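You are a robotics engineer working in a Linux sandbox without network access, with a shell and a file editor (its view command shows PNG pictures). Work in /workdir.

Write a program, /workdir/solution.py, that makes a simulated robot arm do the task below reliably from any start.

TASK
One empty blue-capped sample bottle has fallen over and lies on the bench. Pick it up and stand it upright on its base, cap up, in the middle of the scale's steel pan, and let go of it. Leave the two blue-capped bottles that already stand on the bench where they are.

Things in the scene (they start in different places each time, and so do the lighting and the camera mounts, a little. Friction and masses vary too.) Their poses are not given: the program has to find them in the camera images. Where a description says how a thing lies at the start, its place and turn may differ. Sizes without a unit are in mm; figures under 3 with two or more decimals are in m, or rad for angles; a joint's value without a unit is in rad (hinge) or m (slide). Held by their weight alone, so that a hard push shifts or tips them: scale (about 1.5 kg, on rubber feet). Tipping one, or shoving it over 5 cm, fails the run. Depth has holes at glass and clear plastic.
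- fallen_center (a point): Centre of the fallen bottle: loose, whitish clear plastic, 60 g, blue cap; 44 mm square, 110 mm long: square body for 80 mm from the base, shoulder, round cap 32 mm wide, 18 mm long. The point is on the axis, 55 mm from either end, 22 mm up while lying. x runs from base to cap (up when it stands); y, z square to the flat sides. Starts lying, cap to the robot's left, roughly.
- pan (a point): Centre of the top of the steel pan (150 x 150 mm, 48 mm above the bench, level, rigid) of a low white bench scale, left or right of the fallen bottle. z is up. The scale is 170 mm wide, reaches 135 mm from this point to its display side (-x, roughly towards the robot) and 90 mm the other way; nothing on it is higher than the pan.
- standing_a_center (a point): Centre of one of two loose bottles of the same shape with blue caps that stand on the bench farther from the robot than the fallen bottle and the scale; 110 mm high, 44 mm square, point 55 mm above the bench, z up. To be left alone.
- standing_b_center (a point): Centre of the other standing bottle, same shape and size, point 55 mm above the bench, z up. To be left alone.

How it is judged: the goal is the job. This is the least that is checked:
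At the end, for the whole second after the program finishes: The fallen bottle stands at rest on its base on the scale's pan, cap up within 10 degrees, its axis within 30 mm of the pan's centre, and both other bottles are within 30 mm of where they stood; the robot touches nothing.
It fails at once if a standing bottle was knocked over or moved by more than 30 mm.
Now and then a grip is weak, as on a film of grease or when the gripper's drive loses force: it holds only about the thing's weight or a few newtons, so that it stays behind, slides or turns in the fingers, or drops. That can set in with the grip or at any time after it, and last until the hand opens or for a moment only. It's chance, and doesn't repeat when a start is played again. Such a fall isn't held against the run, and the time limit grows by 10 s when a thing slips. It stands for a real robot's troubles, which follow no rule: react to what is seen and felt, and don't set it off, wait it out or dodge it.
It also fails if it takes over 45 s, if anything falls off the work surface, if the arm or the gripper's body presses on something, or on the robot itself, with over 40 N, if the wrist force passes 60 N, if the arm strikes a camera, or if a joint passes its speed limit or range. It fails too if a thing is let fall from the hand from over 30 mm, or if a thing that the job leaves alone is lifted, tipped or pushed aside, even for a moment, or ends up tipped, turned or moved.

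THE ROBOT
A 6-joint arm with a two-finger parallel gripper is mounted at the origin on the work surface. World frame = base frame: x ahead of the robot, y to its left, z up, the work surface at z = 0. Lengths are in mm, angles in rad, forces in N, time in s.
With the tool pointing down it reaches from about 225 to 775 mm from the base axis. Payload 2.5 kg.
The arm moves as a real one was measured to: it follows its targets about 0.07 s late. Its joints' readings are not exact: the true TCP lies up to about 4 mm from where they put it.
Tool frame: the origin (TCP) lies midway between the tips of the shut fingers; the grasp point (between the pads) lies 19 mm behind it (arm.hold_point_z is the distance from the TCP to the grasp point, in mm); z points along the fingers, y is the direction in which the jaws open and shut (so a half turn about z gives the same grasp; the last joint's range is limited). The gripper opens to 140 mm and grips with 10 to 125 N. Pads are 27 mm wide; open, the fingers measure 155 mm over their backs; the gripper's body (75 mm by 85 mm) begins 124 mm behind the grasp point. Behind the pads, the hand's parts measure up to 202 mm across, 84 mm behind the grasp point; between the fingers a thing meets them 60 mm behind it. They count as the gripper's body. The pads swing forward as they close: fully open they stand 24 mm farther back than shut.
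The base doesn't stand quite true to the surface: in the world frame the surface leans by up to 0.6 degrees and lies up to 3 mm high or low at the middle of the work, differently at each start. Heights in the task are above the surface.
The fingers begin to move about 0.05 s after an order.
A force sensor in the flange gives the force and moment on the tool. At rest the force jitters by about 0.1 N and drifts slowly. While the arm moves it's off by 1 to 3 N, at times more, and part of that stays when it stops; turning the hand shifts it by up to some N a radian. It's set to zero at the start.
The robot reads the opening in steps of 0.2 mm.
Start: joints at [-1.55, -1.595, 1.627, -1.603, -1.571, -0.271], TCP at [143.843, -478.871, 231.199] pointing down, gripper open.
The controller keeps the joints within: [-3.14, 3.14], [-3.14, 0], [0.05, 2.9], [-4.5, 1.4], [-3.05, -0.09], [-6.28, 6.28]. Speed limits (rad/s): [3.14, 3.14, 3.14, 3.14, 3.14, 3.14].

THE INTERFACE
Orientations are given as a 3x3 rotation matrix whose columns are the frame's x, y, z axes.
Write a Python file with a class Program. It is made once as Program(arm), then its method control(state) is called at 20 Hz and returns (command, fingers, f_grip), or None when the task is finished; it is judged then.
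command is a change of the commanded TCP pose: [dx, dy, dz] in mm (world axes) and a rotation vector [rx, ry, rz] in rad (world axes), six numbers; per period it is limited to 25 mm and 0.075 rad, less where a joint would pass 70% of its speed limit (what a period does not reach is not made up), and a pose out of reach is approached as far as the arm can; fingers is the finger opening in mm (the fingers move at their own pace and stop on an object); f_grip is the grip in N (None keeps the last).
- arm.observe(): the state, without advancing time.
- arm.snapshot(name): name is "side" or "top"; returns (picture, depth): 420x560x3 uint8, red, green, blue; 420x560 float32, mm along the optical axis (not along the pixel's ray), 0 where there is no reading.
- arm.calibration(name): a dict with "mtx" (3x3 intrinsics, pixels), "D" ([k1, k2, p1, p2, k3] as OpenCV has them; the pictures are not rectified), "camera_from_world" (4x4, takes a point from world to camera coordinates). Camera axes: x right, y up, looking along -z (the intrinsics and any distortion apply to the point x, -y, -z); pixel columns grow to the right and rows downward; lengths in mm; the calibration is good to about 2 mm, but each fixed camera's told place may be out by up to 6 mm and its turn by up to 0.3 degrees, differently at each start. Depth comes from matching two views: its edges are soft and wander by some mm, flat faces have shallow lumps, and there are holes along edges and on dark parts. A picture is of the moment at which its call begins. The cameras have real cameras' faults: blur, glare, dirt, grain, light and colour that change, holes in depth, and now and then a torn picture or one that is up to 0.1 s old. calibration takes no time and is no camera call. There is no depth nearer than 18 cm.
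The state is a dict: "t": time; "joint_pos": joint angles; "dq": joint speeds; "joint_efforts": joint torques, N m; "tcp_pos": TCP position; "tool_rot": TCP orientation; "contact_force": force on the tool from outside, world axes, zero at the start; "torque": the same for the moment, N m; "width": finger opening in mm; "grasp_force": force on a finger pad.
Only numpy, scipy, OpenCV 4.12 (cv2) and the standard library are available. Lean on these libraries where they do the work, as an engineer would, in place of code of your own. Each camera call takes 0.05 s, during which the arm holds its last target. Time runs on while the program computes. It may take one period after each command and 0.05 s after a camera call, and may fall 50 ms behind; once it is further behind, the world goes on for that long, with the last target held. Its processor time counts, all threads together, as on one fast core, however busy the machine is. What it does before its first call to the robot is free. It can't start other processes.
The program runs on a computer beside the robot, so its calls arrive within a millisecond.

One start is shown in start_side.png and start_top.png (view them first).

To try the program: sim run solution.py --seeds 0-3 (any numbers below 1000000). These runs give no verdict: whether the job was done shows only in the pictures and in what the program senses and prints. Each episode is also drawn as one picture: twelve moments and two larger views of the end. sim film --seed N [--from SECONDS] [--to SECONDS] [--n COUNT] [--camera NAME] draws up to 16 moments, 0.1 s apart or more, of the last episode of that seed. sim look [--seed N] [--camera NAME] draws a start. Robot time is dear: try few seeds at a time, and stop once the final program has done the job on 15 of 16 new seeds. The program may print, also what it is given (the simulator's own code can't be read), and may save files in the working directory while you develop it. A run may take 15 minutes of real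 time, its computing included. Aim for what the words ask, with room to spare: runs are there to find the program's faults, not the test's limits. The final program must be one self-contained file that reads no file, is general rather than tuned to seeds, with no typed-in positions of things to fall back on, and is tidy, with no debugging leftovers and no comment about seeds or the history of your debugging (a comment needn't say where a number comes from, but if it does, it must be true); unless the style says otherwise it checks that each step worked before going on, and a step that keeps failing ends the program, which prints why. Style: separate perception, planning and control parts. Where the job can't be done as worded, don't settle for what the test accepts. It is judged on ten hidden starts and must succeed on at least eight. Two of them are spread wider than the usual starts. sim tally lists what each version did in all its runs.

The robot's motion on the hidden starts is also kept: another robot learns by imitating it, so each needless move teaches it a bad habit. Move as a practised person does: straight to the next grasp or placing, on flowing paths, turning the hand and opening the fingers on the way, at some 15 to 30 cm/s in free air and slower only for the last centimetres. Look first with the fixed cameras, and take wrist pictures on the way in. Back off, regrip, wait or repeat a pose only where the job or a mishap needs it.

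View /workdir/start_side.png

View /workdir/start_top.png

```bash
cd /workdir; ls -la; sim --help; sim run --help; sim look --help; sim film --help; python3 -V; nproc
```

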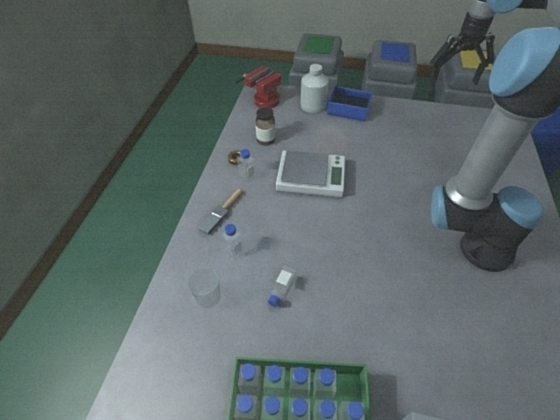

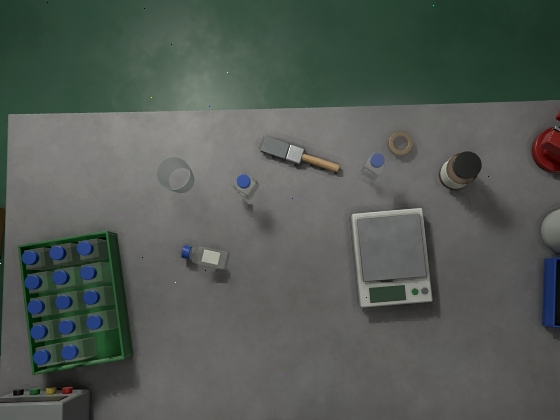

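```text
total 512
drwxr-xr-x  3 agent agent   4096 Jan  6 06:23 .
drwxr-xr-x 23 root  root    4096 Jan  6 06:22 ..
drwxr-xr-x  2 agent agent   4096 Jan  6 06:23 pics
-rw-r--r--  1 agent agent 280238 Jan  1  1970 start_side.png
-rw-r--r--  1 agent agent 227751 Jan  1  1970 start_top.png
usage: sim [-h] {run,look,film,tally} ...

positional arguments:
  {run,look,film,tally}

options:
  -h, --help            show this help message and exit
usage: sim run [-h] [--seeds SEEDS] [--film] program

positional arguments:
  program

options:
  -h, --help     show this help message and exit
  --seeds SEEDS
  --film
usage: sim look [-h] [--seed SEED] [--camera CAMERA]

options:
  -h, --help       show this help message and exit
  --seed SEED
  --camera CAMERA
usage: sim film [-h] [--seed SEED] [--from START] [--to STOP] [--n N]
                [--camera CAMERA]

options:
  -h, --help       show this help message and exit
  --seed SEED
  --from START
  --to STOP
  --n N
  --camera CAMERA
Python 3.13.15
4
```

```bash
cd /workdir; mkdir -p data; cat > cap.py <<'E'
import numpy as np, pickle, time, os
class Program:
    def __init__(s, arm):
        s.arm=arm
    def control(s, st):
        a=s.arm
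        d={'st':st,'hold':a.hold_point_z}
        for n in ('top','side'):
            d[n]=[a.snapshot(n) for _ in range(3)]
            d[n+'_cal']=a.calibration(n)
        k=len(os.listdir('/workdir/data'))
        pickle.dump(d,open('/workdir/data/c%02d.pkl'%k,'wb'))
        print(k)
        if k==0: print(st,d['top_cal'],d['side_cal'],dir(a))
        return None
E
sim run cap.py --seeds 0-0; ls data pics; sim tally
```

```text
seed 0: ran (1.6 s)
  peaks (forces smoothed over 0.04 s; joint_speed as a share of its limit): {'wrist_N': 0.02, 'joint_speed': 0.0}
  printed:
    0
    {'t': 0.0, 'joint_pos': array([-1.550316, -1.594512,  1.627248, -1.603488, -1.5708  , -0.271356]), 'dq': array([ 1.72422891e-04, -3.06478122e-04, -9.66941298e-04, -2.09700291e-04,
           -9.19366630e-04,  3.48636616e-06]), 'joint_efforts': array([-8.24162827e-02, -2.23904912e+01, -2.37173330e+01, -2.64621184e+00,
           -9.16075172e-03,  1.39995343e-03]), 'tcp_pos': array([ 143.83524787, -478.85135244,  231.17983608]), 'tool_rot': array([[ 2.87711391e-01, -9.57717158e-01, -4.58019856e-06],
           [-9.57717157e-01, -2.87711391e-01,  4.42422757e-05],
           [-4.36893619e-05, -8.34247194e-06, -9.99999999e-01]]), 'contact_force': array([0., 0., 0.]), 'torque': array([-8.21015035e-05, -1.15519438e-03,  6.98789097e-04]), 'grasp_force': 0.0, 'width': 140.007} {'mtx': array([[579.425 ,   0.    , 294.9875],
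           [  0.    , 579.425 , 224.9   ],
           [  0.    ,   0.    ,   1.    ]]), 'D': array([0.0486, 0.    , 0.    , 0.    , 0.    ]), 'camera_from_world': array([[-7.33918576e-03, -9.99964287e-01, -4.19061757e-03,
             1.35473244e+01],
           [ 9.93676690e-01, -7.76244874e-03,  1.12010628e-01,
            -6.50346144e+02],
           [-1.12039157e-01, -3.34205218e-03,  9.93698172e-01,
            -1.36799152e+03],
           [ 0.00000000e+00,  0.00000000e+00,  0.00000000e+00,
             1.00000000e+00]])} {'mtx': array([[372.89,   0.  , 279.5 ],
           [  0.  , 372.89, 209.5 ],
           [  0.  ,   0.  ,   1.  ]]), 'D': array([-0.05,  0.06,  0.  ,  0.  ,  0.  ]), 'camera_from_world': array([[-9.66321164e-01, -2.57025577e-01,  1.26988189e-02,
             6.26043948e+02],
           [ 2.03371979e-01, -7.32505145e-01,  6.49673803e-01,
            -1.72394199e+02],
           [-1.57680834e-01,  6.30376130e-01,  7.60107025e-01,
            -1.10267914e+03],
           [ 0.00000000e+00,  0.00000000e+00,  0.00000000e+00,
             1.00000000e+00]])} ['Unreachable', '__class__', '__delattr__', '__dict__', '__dir__', '__doc__', '__eq__', '__format__', '__ge__', '__getattribute__', '__getstate__', '__gt__', '__hash__', '__init__', '__init_subclass__', '__le__', '__lt__', '__module__', '__ne__', '__new__', '__reduce__', '__reduce_ex__', '__repr__', '__setattr__', '__sizeof__', '__str__', '__subclasshook__', '__weakref__', 'calibration', 'hold_point_z', 'observe', 'snapshot']
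1 run
data:
c00.pkl

pics:
version 1, cap.py: 1 runs, on seeds 0; peak wrist force 0 N, highest fall 0 mm, largest shift of a thing to be left alone 0 mm
The program as it stands hasn't run.
```

```bash
cd /workdir; sim run cap.py --seeds 1-11 | grep -v peaks | tr '\n' ' '; ls data pics; cat > view.py <<'E'
import pickle,cv2,numpy as np,glob
fs=sorted(glob.glob('data/c*.pkl'))
for n in ('top','side'):
    ims=[pickle.load(open(f,'rb'))[n][0][0][:,:,::-1] for f in fs[:12]]
    cv2.imwrite(f'pics/all_{n}.png',np.vstack([np.hstack(ims[i:i+3]) for i in range(0,12,3)]))
E
python3 view.py
```

View /workdir/pics/all_top.png

View /workdir/pics/all_side.png

```text
seed 1: ran (1.6 s)   printed:     4 seed 2: ran (1.6 s)   printed:     1 seed 3: ran (1.6 s)   printed:     3 seed 4: ran (1.6 s)   printed:     2 seed 5: ran (1.6 s)   printed:     6 seed 6: ran (1.6 s)   printed:     5 seed 7: ran (1.6 s)   printed:     7 seed 8: ran (1.6 s)   printed:     8 seed 9: ran (1.6 s)   printed:     11 seed 10: ran (1.6 s)   printed:     9 seed 11: ran (1.6 s)   printed:     10 11 run data:
c00.pkl
c01.pkl
c02.pkl
c03.pkl
c04.pkl
c05.pkl
c06.pkl
c07.pkl
c08.pkl
c09.pkl
c10.pkl
c11.pkl

pics:
```

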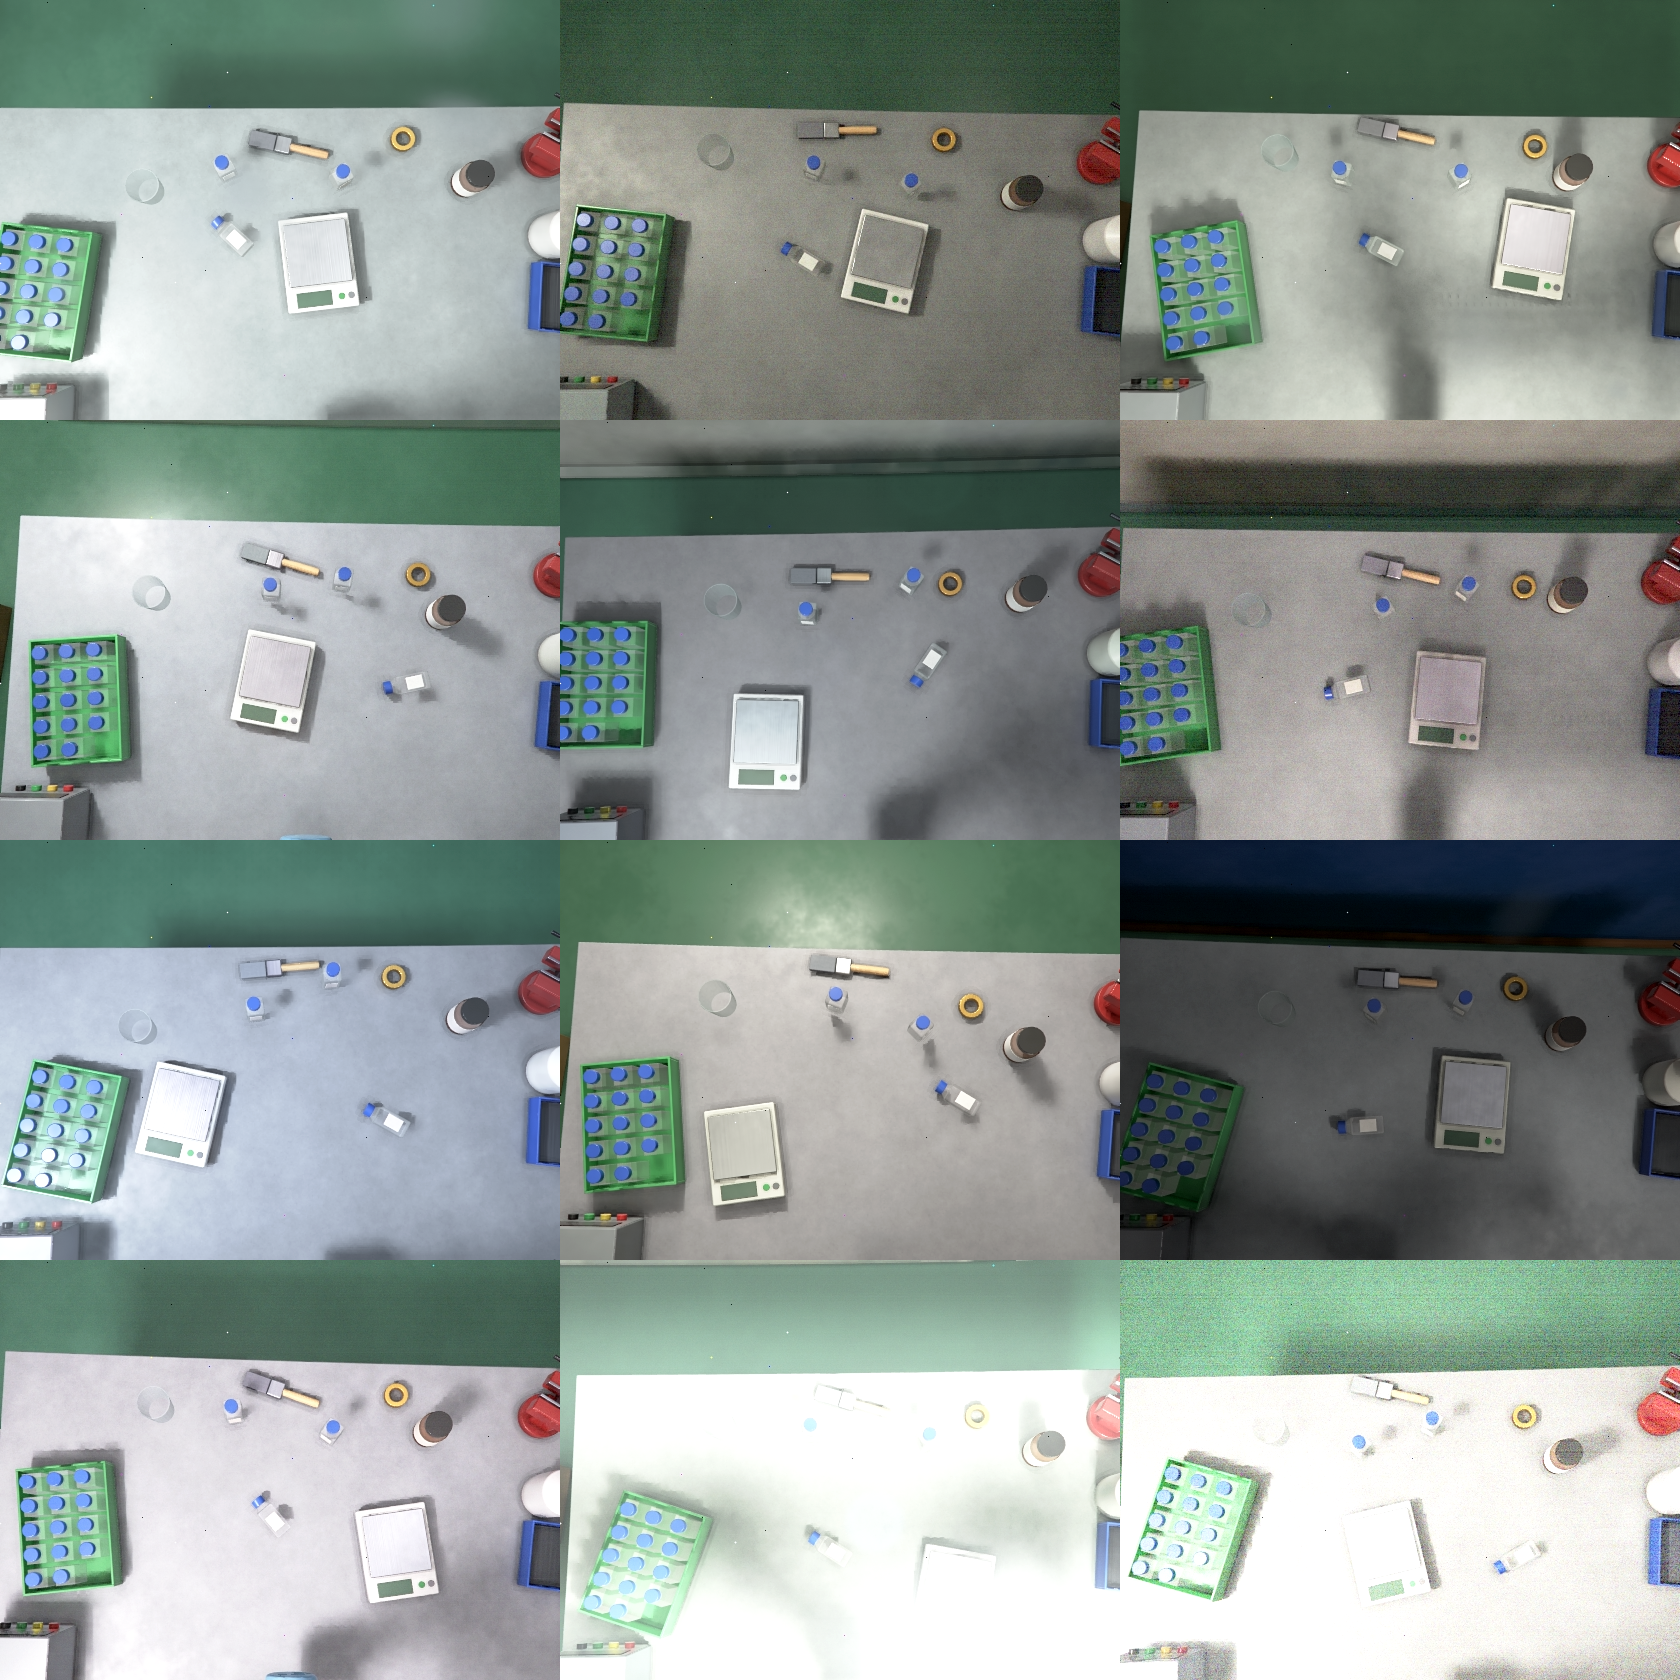

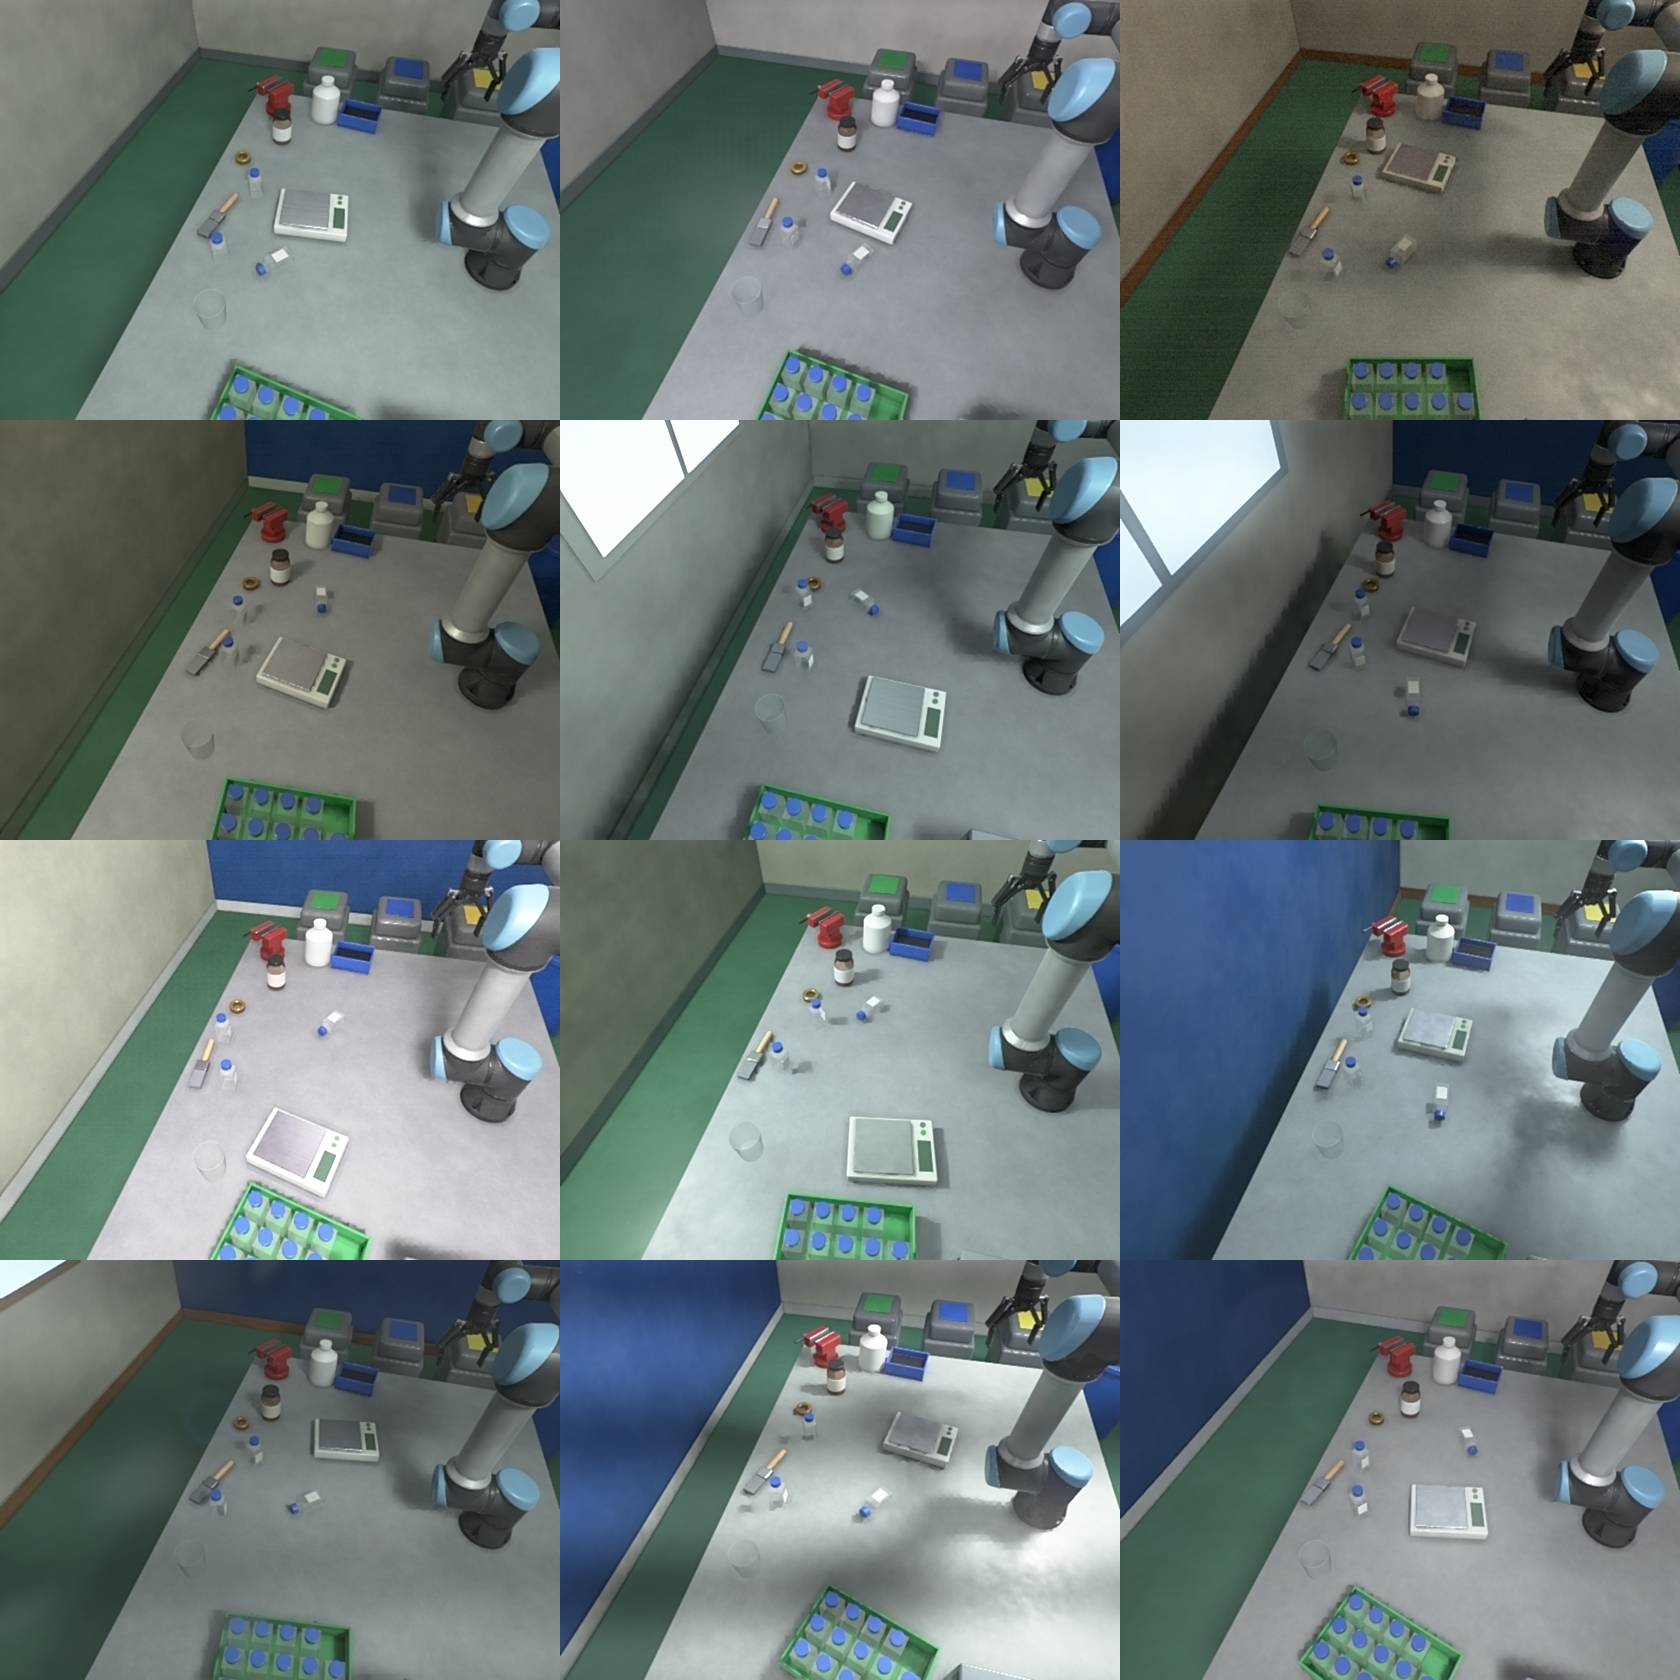

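```bash
cd /workdir; cat > v2.py <<'E'
import pickle,cv2,numpy as np,glob
fs=sorted(glob.glob('data/c*.pkl'))
def cloud(dep,cal):
    v,u=np.mgrid[:420,:560]
    n=cv2.undistortPoints(np.stack([u,v],-1).reshape(-1,1,2).astype(np.float32),cal['mtx'],cal['D']).reshape(420,560,2)
    P=np.stack([n[...,0]*dep,-n[...,1]*dep,-dep],-1)
    T=np.linalg.inv(cal['camera_from_world'])
    return P@T[:3,:3].T+T[:3,3]
if __name__=='__main__':
  for n in ('top','side'):
    ims=[]
    for f in fs[:12]:
        d=pickle.load(open(f,'rb')); dep=d[n][0][1]
        P=cloud(dep,d[n+'_cal'])
        im=cv2.applyColorMap(np.clip((P[...,2]+15)*2.5,0,255).astype(np.uint8),cv2.COLORMAP_TURBO); im[dep==0]=0
        ims.append(im); print(n,np.linalg.inv(d[n+'_cal']['camera_from_world'])[:3,3].round(),[round(x[0].mean(),1) for x in d[n]])
    cv2.imwrite(f'pics/d_{n}.png',np.vstack([np.hstack(ims[i:i+3]) for i in range(0,12,3)]))
E
python3 v2.py
```

View /workdir/pics/d_top.png

View /workdir/pics/d_side.png

```text
top [ 493.    4. 1432.] [np.float64(168.3), np.float64(168.3), np.float64(168.3)]
top [ 484.   29. 1455.] [np.float64(105.7), np.float64(106.2), np.float64(105.6)]
top [ 485.   12. 1458.] [np.float64(131.3), np.float64(132.2), np.float64(130.9)]
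top [ 485.   18. 1453.] [np.float64(160.3), np.float64(160.3), np.float64(160.3)]
top [ 487.   23. 1452.] [np.float64(115.2), np.float64(115.2), np.float64(115.2)]
top [ 523.    6. 1447.] [np.float64(125.3), np.float64(125.1), np.float64(125.6)]
top [ 486.   22. 1441.] [np.float64(160.5), np.float64(160.5), np.float64(160.5)]
top [4.650e+02 1.000e+00 1.435e+03] [np.float64(150.3), np.float64(150.2), np.float64(150.4)]
top [ 512.   32. 1447.] [np.float64(59.0), np.float64(59.2), np.float64(59.4)]
top [ 522.    7. 1463.] [np.float64(172.5), np.float64(172.5), np.float64(172.5)]
top [ 477.   19. 1458.] [np.float64(218.1), np.float64(224.9), np.float64(215.9)]
top [ 495.   27. 1456.] [np.float64(214.9), np.float64(214.9), np.float64(214.8)]
side [466. 730. 942.] [np.float64(119.3), np.float64(119.3), np.float64(119.3)]
side [460. 746. 976.] [np.float64(117.5), np.float64(121.5), np.float64(119.0)]
side [487. 724. 967.] [np.float64(88.5), np.float64(90.4), np.float64(89.6)]
side [436. 756. 934.] [np.float64(86.5), np.float64(88.3), np.float64(88.0)]
side [473. 750. 951.] [np.float64(118.6), np.float64(119.3), np.float64(119.4)]
side [473. 734. 954.] [np.float64(92.5), np.float64(88.7), np.float64(91.0)]
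side [449. 738. 961.] [np.float64(165.3), np.float64(165.4), np.float64(164.4)]
side [443. 723. 962.] [np.float64(134.0), np.float64(134.4), np.float64(133.7)]
side [484. 737. 974.] [np.float64(118.3), np.float64(118.3), np.float64(118.3)]
side [490. 750. 980.] [np.float64(96.5), np.float64(93.9), np.float64(94.9)]
side [469. 736. 972.] [np.float64(132.2), np.float64(132.4), np.float64(127.4)]
side [486. 755. 956.] [np.float64(113.4), np.float64(111.4), np.float64(111.4)]
```

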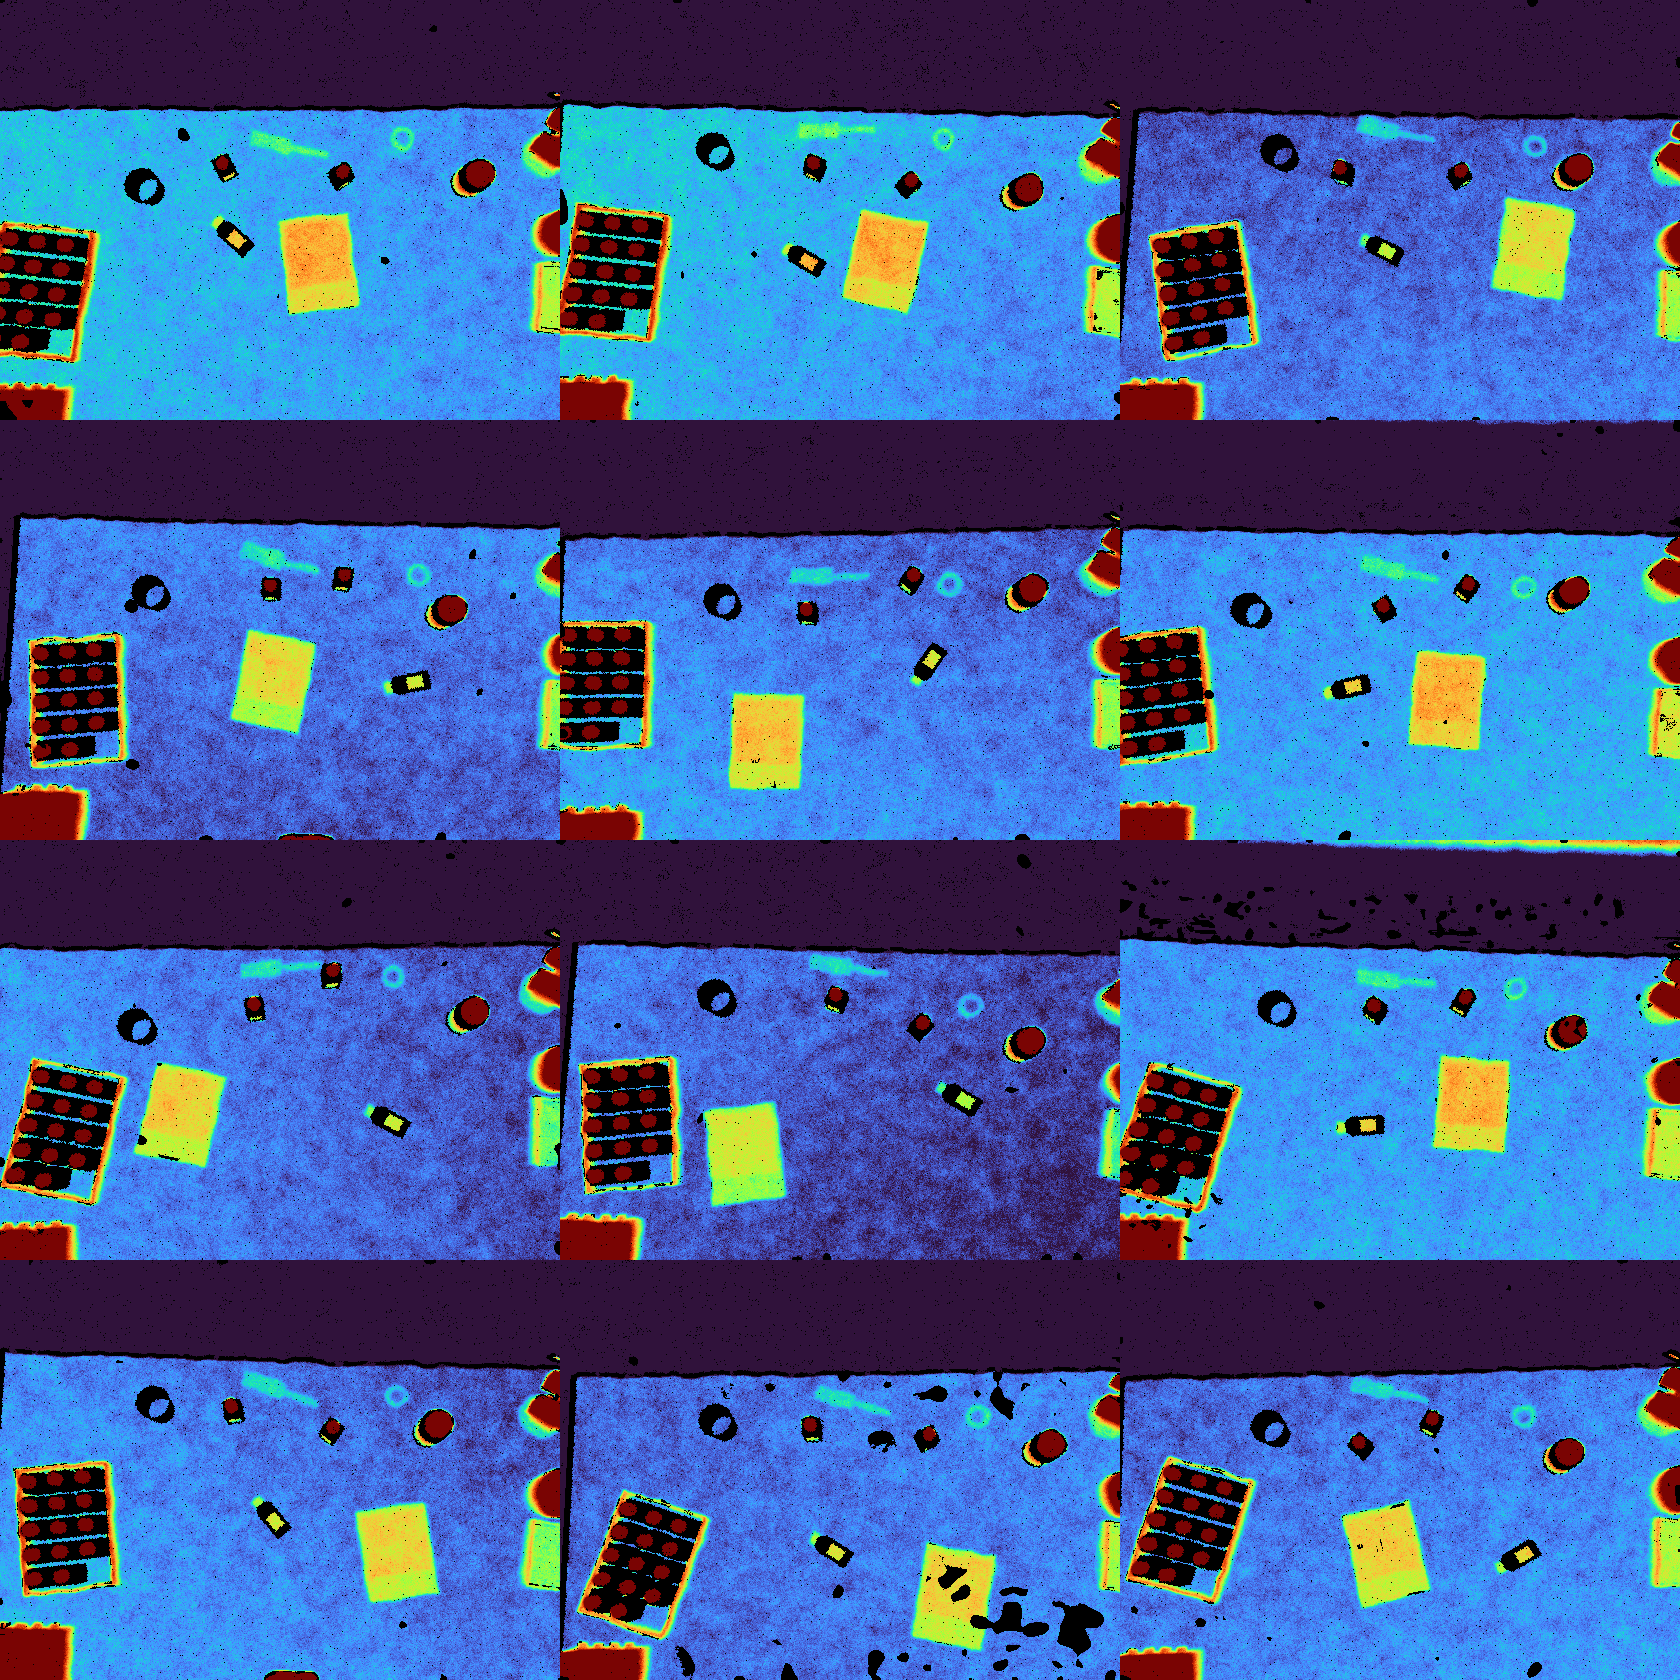

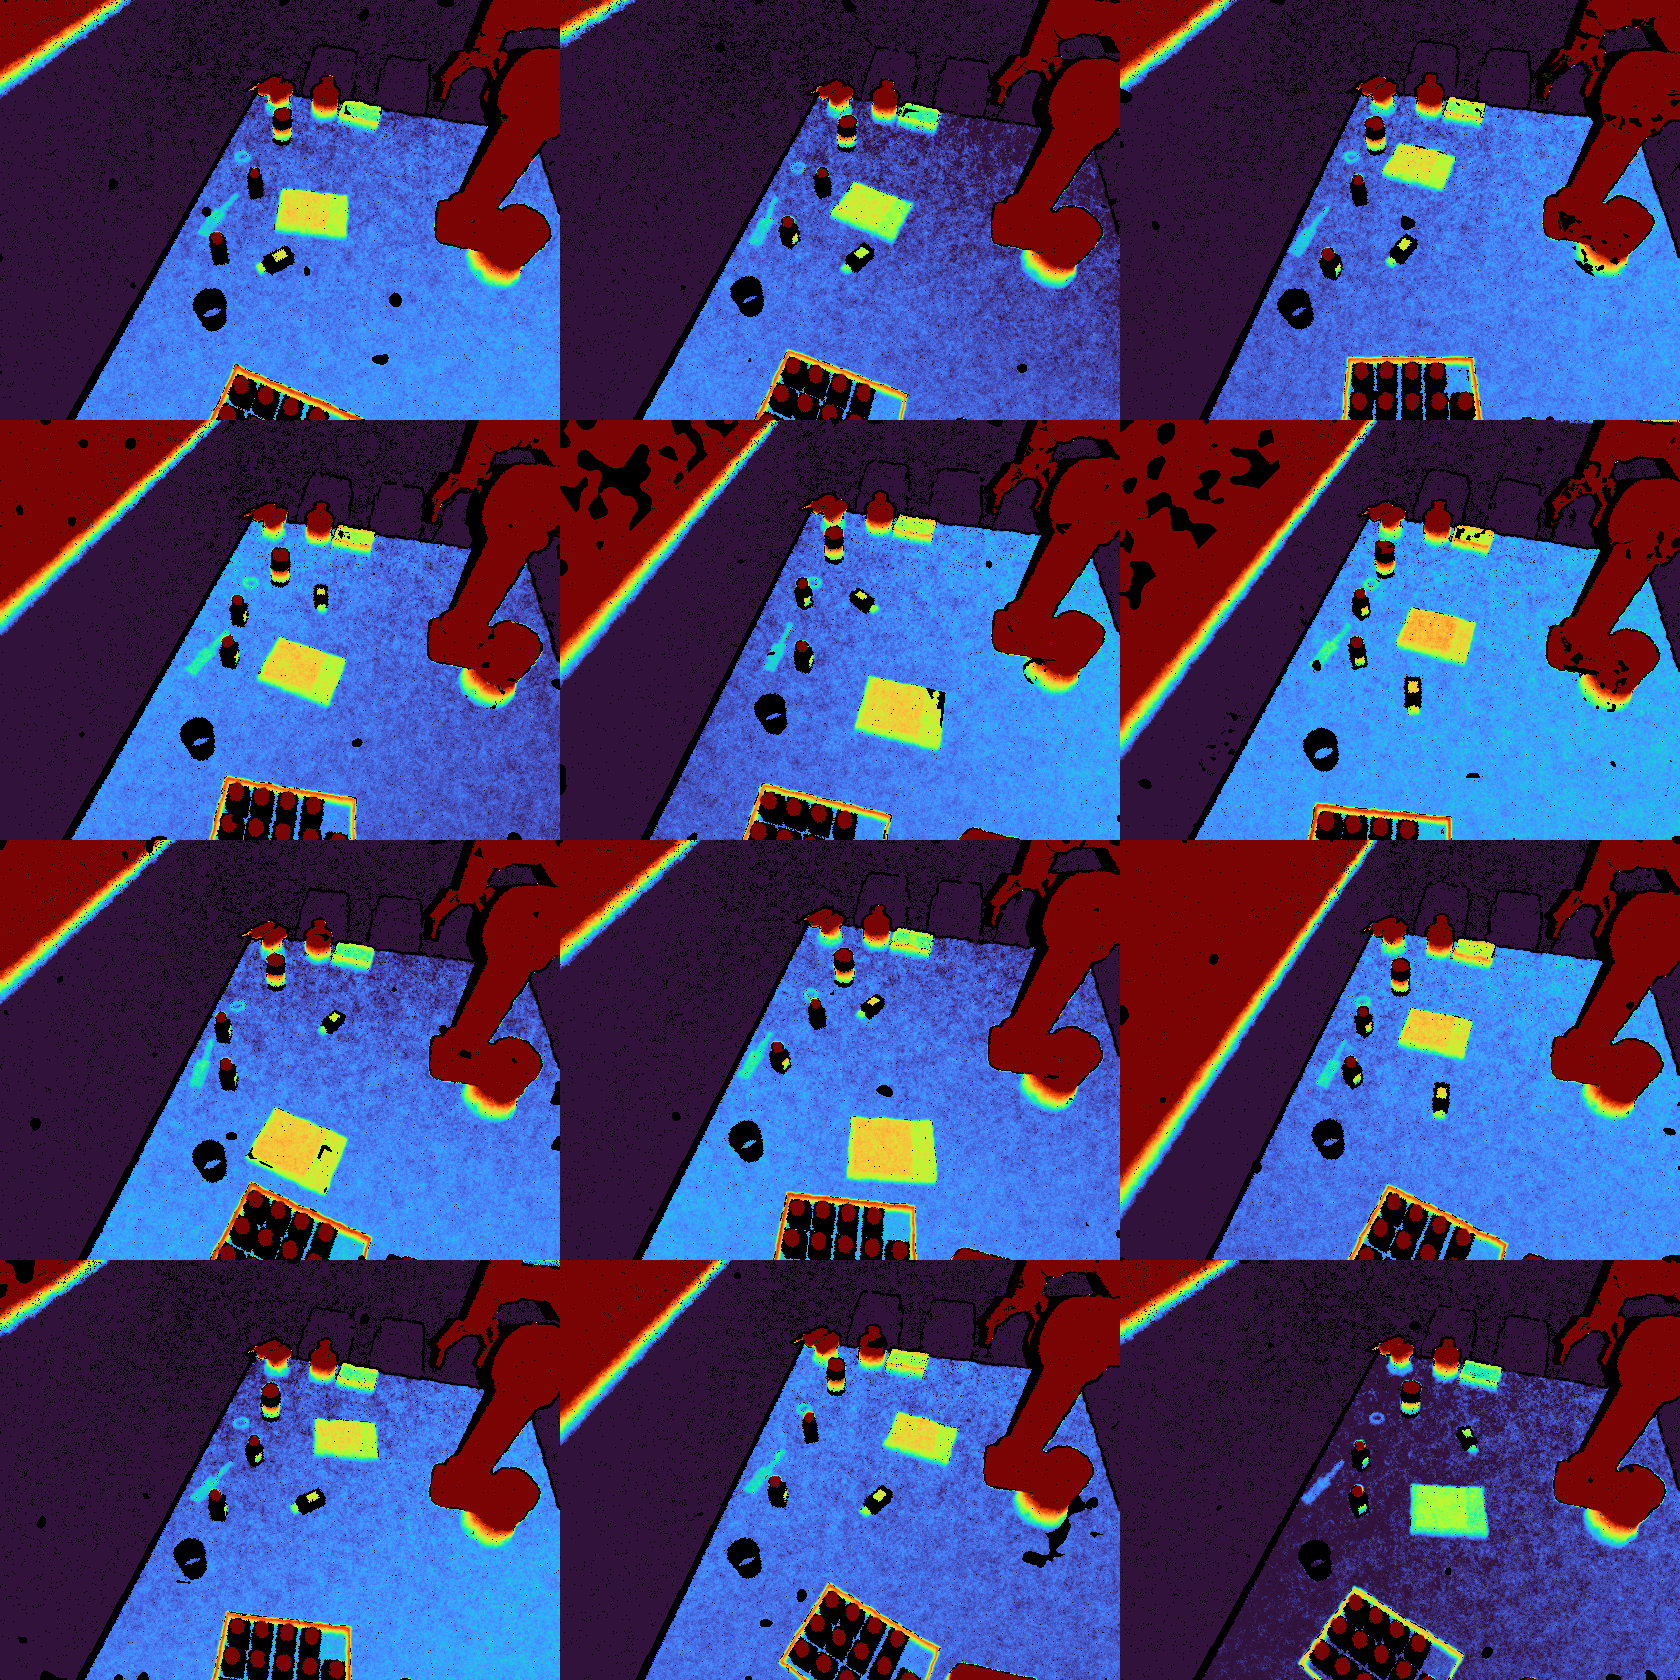

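```bash
cd /workdir; cat > v3.py <<'E'
from v2 import *
rows=[]
for k,(ct,cs) in {0:((232,236),(273,262)),10:((272,290),(315,243)),8:((240,285),(320,262)),3:((407,264),(321,180))}.items():
    d=pickle.load(open(fs[k],'rb')); row=[]
    for n,(u,v) in (('top',ct),('side',cs)):
        sl=np.s_[v-32:v+32,u-32:u+32]
        row.append(d[n][0][0][sl][:,:,::-1])
        for j in (0,2):
            dep=d[n][j][1];P=cloud(dep,d[n+'_cal'])
            im=cv2.applyColorMap(np.clip((P[...,2]+15)*2.5,0,255).astype(np.uint8),cv2.COLORMAP_TURBO); im[dep==0]=0
            row.append(im[sl])
    rows.append(np.hstack(row))
cv2.imwrite('pics/z.png',cv2.resize(np.vstack(rows),None,fx=4.5,fy=4.5,interpolation=0))
def dh(t,d,a,al):
    c,s,ca,sa=np.cos(t),np.sin(t),np.cos(al),np.sin(al)
    return np.array([[c,-s*ca,s*sa,a*c],[s,c*ca,-c*sa,a*s],[0,sa,ca,d],[0,0,0,1]])
q=d['st']['joint_pos'];T=np.diag([-1.,-1,1,1])
for t,dd,a,al in zip(q,[163,0,0,134,100,100],[0,-425,-392,0,0,0],[np.pi/2,0,0,np.pi/2,-np.pi/2,0]): T=T@dh(t,dd,a,al)
print(T.round(3),d['st']['tcp_pos'],d['st']['tool_rot'].round(3),d['hold'])
E
python3 v3.py
```

View /workdir/pics/z.png

```text
[[-9.58000e-01 -2.88000e-01  0.00000e+00  1.43859e+02]
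 [-2.88000e-01  9.58000e-01  0.00000e+00 -4.78871e+02]
 [-0.00000e+00 -0.00000e+00 -1.00000e+00  4.75059e+02]
 [ 0.00000e+00  0.00000e+00  0.00000e+00  1.00000e+00]] [ 143.86945799 -478.86871486  231.19308081] [[ 0.288 -0.958  0.   ]
 [-0.958 -0.288  0.   ]
 [ 0.    -0.    -1.   ]] 18.8
```

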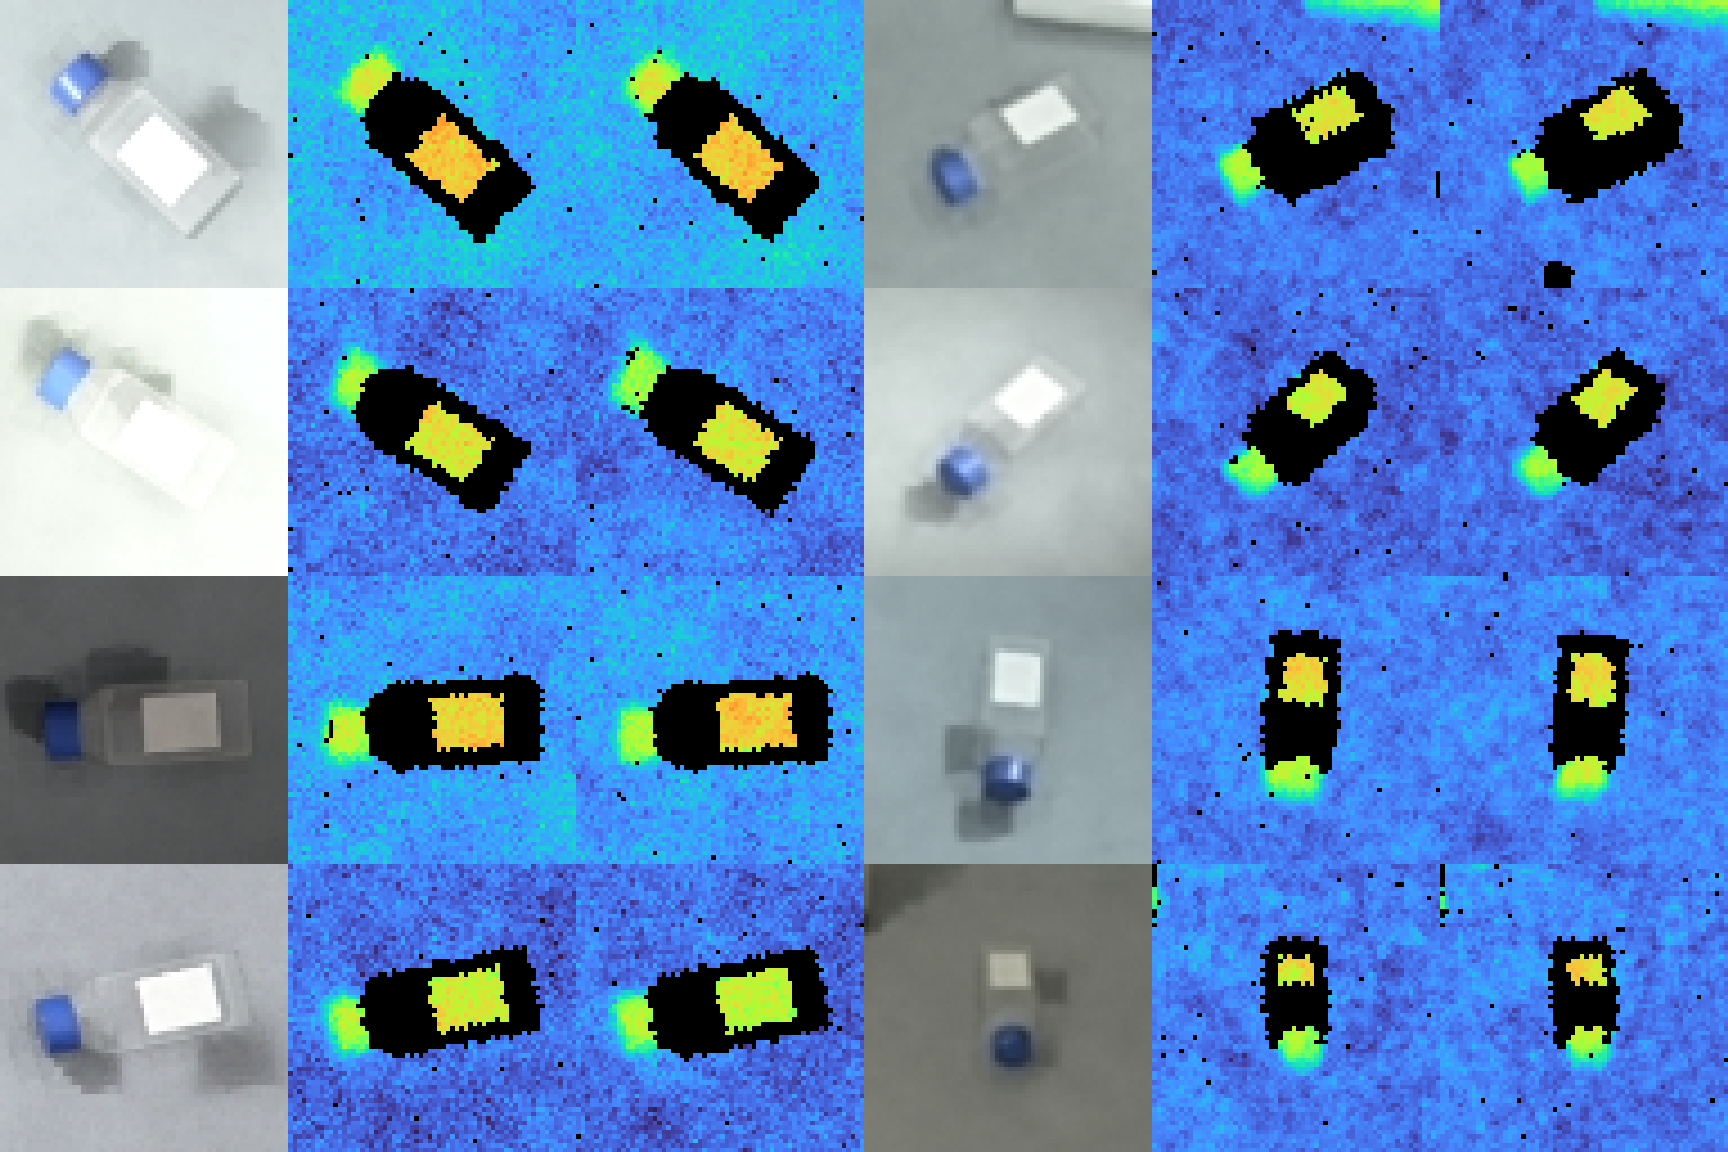

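```bash
cd /workdir; cat > p_head.py <<'E'
"""Stand the fallen sample bottle upright on the scale's pan.

The hand takes the bottle by its flat sides, leaning towards the cap, so that a
quarter turn about the jaw axis leaves the bottle upright with the hand still
slanting down.  Lengths are in mm, angles in rad, forces in N, times in s.
"""
from dataclasses import dataclass

import cv2
import numpy as np
from scipy import ndimage
from scipy.spatial import cKDTree
from scipy.spatial.transform import Rotation

cv2.setNumThreads(1)

UP = np.array([0.0, 0.0, 1.0])

# The bottle's frame: origin at its centre, x from base to cap.
HALF_LENGTH, HALF_SIDE, BODY_END, CAP_START, CAP_RADIUS = 55.0, 22.0, 25.0, 37.0, 16.0
CAP_CENTRE = (CAP_START + HALF_LENGTH) / 2

PAN_HEIGHT, PAN_HALF = 48.0, 75.0
SCALE_FRONT, SCALE_BACK, SCALE_HALF_WIDTH = 135.0, 90.0, 85.0


class Failure(Exception):
    """A step that cannot be carried out; the message says why."""


@dataclass
class Pose:
    p: np.ndarray
    R: np.ndarray

    def __matmul__(self, other):
        return Pose(self.p + self.R @ other.p, self.R @ other.R)

    def inverse(self):
        return Pose(-self.R.T @ self.p, self.R.T)

    def apply(self, points):
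        return points @ self.R.T + self.p

    def moved(self, offset):
        return Pose(self.p + offset, self.R)


def turn(rotvec):
    return Rotation.from_rotvec(rotvec).as_matrix()


def rotvec(R):
    return Rotation.from_matrix(R).as_rotvec()


def unit(v):
    return v / np.linalg.norm(v, axis=-1, keepdims=True)


def lean_of(bottle):
    """Angle between the bottle's axis and the vertical."""
    return np.arccos(np.clip(bottle.R[2, 0], -1, 1))


def grid(*axes):
    return np.stack(np.meshgrid(*axes, indexing="ij"), -1).reshape(-1, len(axes))


E
cat > p_perc.py <<'E'
# ---------------------------------------------------------------- perception

WORK_X, WORK_Y = (200.0, 900.0), (-560.0, 560.0)


def in_work_area(points):
    x, y = points[..., 0], points[..., 1]
    return (x > WORK_X[0]) & (x < WORK_X[1]) & (y > WORK_Y[0]) & (y < WORK_Y[1])


def sample(image, uv, border=0.0):
    """Bilinear look-up of an image at rows of pixel coordinates."""
    uv = np.ascontiguousarray(uv, np.float32)
    values = cv2.remap(image, uv.reshape(-1, uv.shape[-2], 2), None, cv2.INTER_LINEAR,
                       borderMode=cv2.BORDER_CONSTANT, borderValue=border)
    return values.reshape(uv.shape[:-1])


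class Camera:
    """A fixed camera, in a frame that is levelled on the bench top."""

    def __init__(self, calibration):
        self.K, self.D = calibration["mtx"], calibration["D"]
        world = np.linalg.inv(calibration["camera_from_world"])
        self.R, self.eye = world[:3, :3] * [1, -1, -1], world[:3, 3].copy()
        pixels = grid(np.arange(420.0), np.arange(560.0))[:, None, ::-1].astype(np.float32)
        flat = cv2.undistortPoints(pixels, self.K, self.D).reshape(420, 560, 2)
        self.local_rays = np.dstack([flat, np.ones((420, 560), np.float32)])
        self.rays = cv2.transform(self.local_rays, self.R)
        self.depth_gain = 1.0

    def cloud(self, depth):
        return self.rays * depth[..., None] + self.eye.astype(np.float32)

    def project(self, points):
        local = (points - self.eye).astype(np.float32) @ self.R.astype(np.float32)
        x, y = local[..., 0] / local[..., 2], local[..., 1] / local[..., 2]
        r2 = x * x + y * y
        k = 1 + r2 * (float(self.D[0]) + r2 * float(self.D[1]))
        (fx, _, cx), (_, fy, cy) = self.K[:2].tolist()
        return np.stack([fx * k * x + cx, fy * k * y + cy], -1)

    def level(self, depth):
        """Tilt and lift the camera so that the bench it sees is the plane z = 0."""
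        points = self.cloud(depth)[::4, ::4][depth[::4, ::4] > 0].astype(float)
        points = points[in_work_area(points) & (np.abs(points[:, 2]) < 35)]
        if len(points) < 300:
            raise Failure("the bench is not seen")
        pivot = points.mean(0)
        basis = np.c_[points[:, :2] - pivot[:2], np.ones(len(points))]
        plane = np.array([0, 0, np.median(points[:, 2])])
        for band in (12, 8, 6):
            near = np.abs(basis @ plane - points[:, 2]) < band
            plane = np.linalg.lstsq(basis[near], points[near, 2], rcond=None)[0]
        tilt = turn([-plane[1], plane[0], 0])
        self.eye = tilt @ (self.eye - [*pivot[:2], plane[2]]) + [*pivot[:2], 0]
        self.R = tilt @ self.R
        self.rays = cv2.transform(self.local_rays, self.R)
        self.plane = plane
E
cat p_head.py p_perc.py > m.py; cat > t1.py <<'E'
from m import *
import pickle,glob
np.set_printoptions(precision=1,suppress=True,linewidth=200)
for f in sorted(glob.glob('data/c*.pkl')):
    d=pickle.load(open(f,'rb')); out=[]; caps=[]
    for n in ('top','side'):
        c=Camera(d[n+'_cal']); im,dep=d[n][0]; c.level(dep); out+=[c.plane*[1000,1000,1]]
        P=c.cloud(dep); g=cv2.GaussianBlur(im,(0,0),0.8).astype(float)
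        b=(g[...,2]-g[...,0])/(g[...,2]+10)
        m=(b>0.3)&(dep>0)&(P[...,2]>85)&(P[...,2]<130)&(P[...,0]>600)&(abs(P[...,1])<250)&(P[...,0]<950)
        k,l,st,ce=cv2.connectedComponentsWithStats(m.astype(np.uint8))
        cc=[]
        for i in range(1,k):
            if st[i,4]>25:
                u,v=ce[i]; r=cv2.getRectSubPix(c.rays,(1,1),(u,v))[0,0] if 0 else c.rays[int(v+.5),int(u+.5)]
                cc.append(np.r_[(c.eye+r*(103-c.eye[2])/r[2])[:2],np.median(P[l==i],0)])
        caps.append(sorted(cc,key=lambda a:a[1]))
    print(f,*out)
    for a,b in zip(*caps): print('     ',a,b-a)
E
python3 t1.py
```

```text
data/c00.pkl [-0.7  6.8  7.2] [-4.3  7.8 -0. ]
      [ 767.1 -103.2  765.5 -102.1  109. ] [-7.1  7.2 -5.6  8.  -4.6]
      [790.2 177.4 787.7 177.  110.5] [-6.9  4.4 -6.8  7.  -3.7]
data/c01.pkl [5.8 7.5 7.1] [ 6.2  9.3 -4.5]
      [ 754.2 -119.1  753.  -117.9  109.3] [ 3.2  2.4  2.1  9.3 -2.2]
      [792.9 112.8 790.5 112.5 110.3] [ 2.8  5.8  3.3  7.  -5.1]
data/c02.pkl [-8.5 -1.9 -1.5] [-8.5  1.8 -1.4]
      [776.  -80.8 773.2 -79.9 108.9] [ 3.4  3.9  5.8  7.8 -1. ]
      [780.5 208.2 777.7 208.1 106.7] [0.3 5.  0.6 7.6 3.1]
data/c03.pkl [10.   0.1 -1.6] [10.9 -2.   0.3]
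      [794.1 -78.9 792.1 -78.6 110.4] [-2.6  5.8 -0.6 13.3 -1.5]
      [764.1  95.5 764.2  95.2 107.9] [-1.6  9.2 -2.3 11.6 -0.6]
data/c04.pkl [-9.4  5.2  1.1] [-10.7  -1.7  -0.1]
      [ 802.2 -116.1  800.8 -115.2  110. ] [  3.1 -11.8   2.6  -9.3  -4.3]
      [725.4 138.8 724.3 138.8 106.3] [ 3.5 -9.1  4.  -3.8  3.1]
data/c05.pkl [-5.2 -2.4  6.8] [-4.   1.3  5.9]
      [ 792.8 -117.1  790.7 -116.5  109.8] [ 0.5  5.1  1.8 11.8 -3.1]
      [738.2  81.  736.8  80.7 109.2] [ 2.9  8.9  2.3 13.8 -1.3]
data/c06.pkl [-1.   8.9 -1.8] [ 0.1 11.3  0.4]
      [855.8 -80.5 854.4 -79.8 106.1] [3.6 2.9 3.2 9.6 0.2]
      [776.5 109.4 776.  108.8 107.9] [1.5 0.9 0.7 7.3 0.3]
data/c07.pkl [ 8.1  7.4 -6.6] [4.2 8.5 1. ]
      [ 744.4 -122.2  743.3 -122.   108.6] [ 1.   8.7  1.2  8.8 -5.6]
      [806.   84.  804.3  83.5 108.5] [ 0.8  3.9  0.4  9.1 -1.1]
data/c08.pkl [-4.3 -0.4  5.7] [-5.7 -3.3  1.3]
      [ 802.6 -110.9  800.3 -110.   110.6] [-1.7 -3.4 -2.7  0.6 -3.7]
      [777.6 102.1 775.5 102.1 110.6] [-3.8 -0.6 -3.3  0.4 -5. ]
data/c09.pkl [-7.8  8.   0.8] [-9.7  7.8  0.2]
      [759.9 -80.  759.8 -78.6 107.4] [-2.  11.1 -1.5 10.9 -1.1]
      [803.8 163.1 803.3 162.9 108.6] [-0.4  9.1 -0.3 12.3 -1.7]
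data/c10.pkl [ 0.5 -4.1  0. ] [ 3.8 -1.6 -1.3]
data/c11.pkl [-6.2 -3.9  1.8] [ -9.2   0.9 -12.8]
      [808.3 -28.8 806.7 -28.4 108.8] [-2.2  2.  -4.1  6.9 -2.5]
      [757.3 145.7 755.5 145.2 109.7] [-6.4  5.3 -6.   8.2 -2.4]
```

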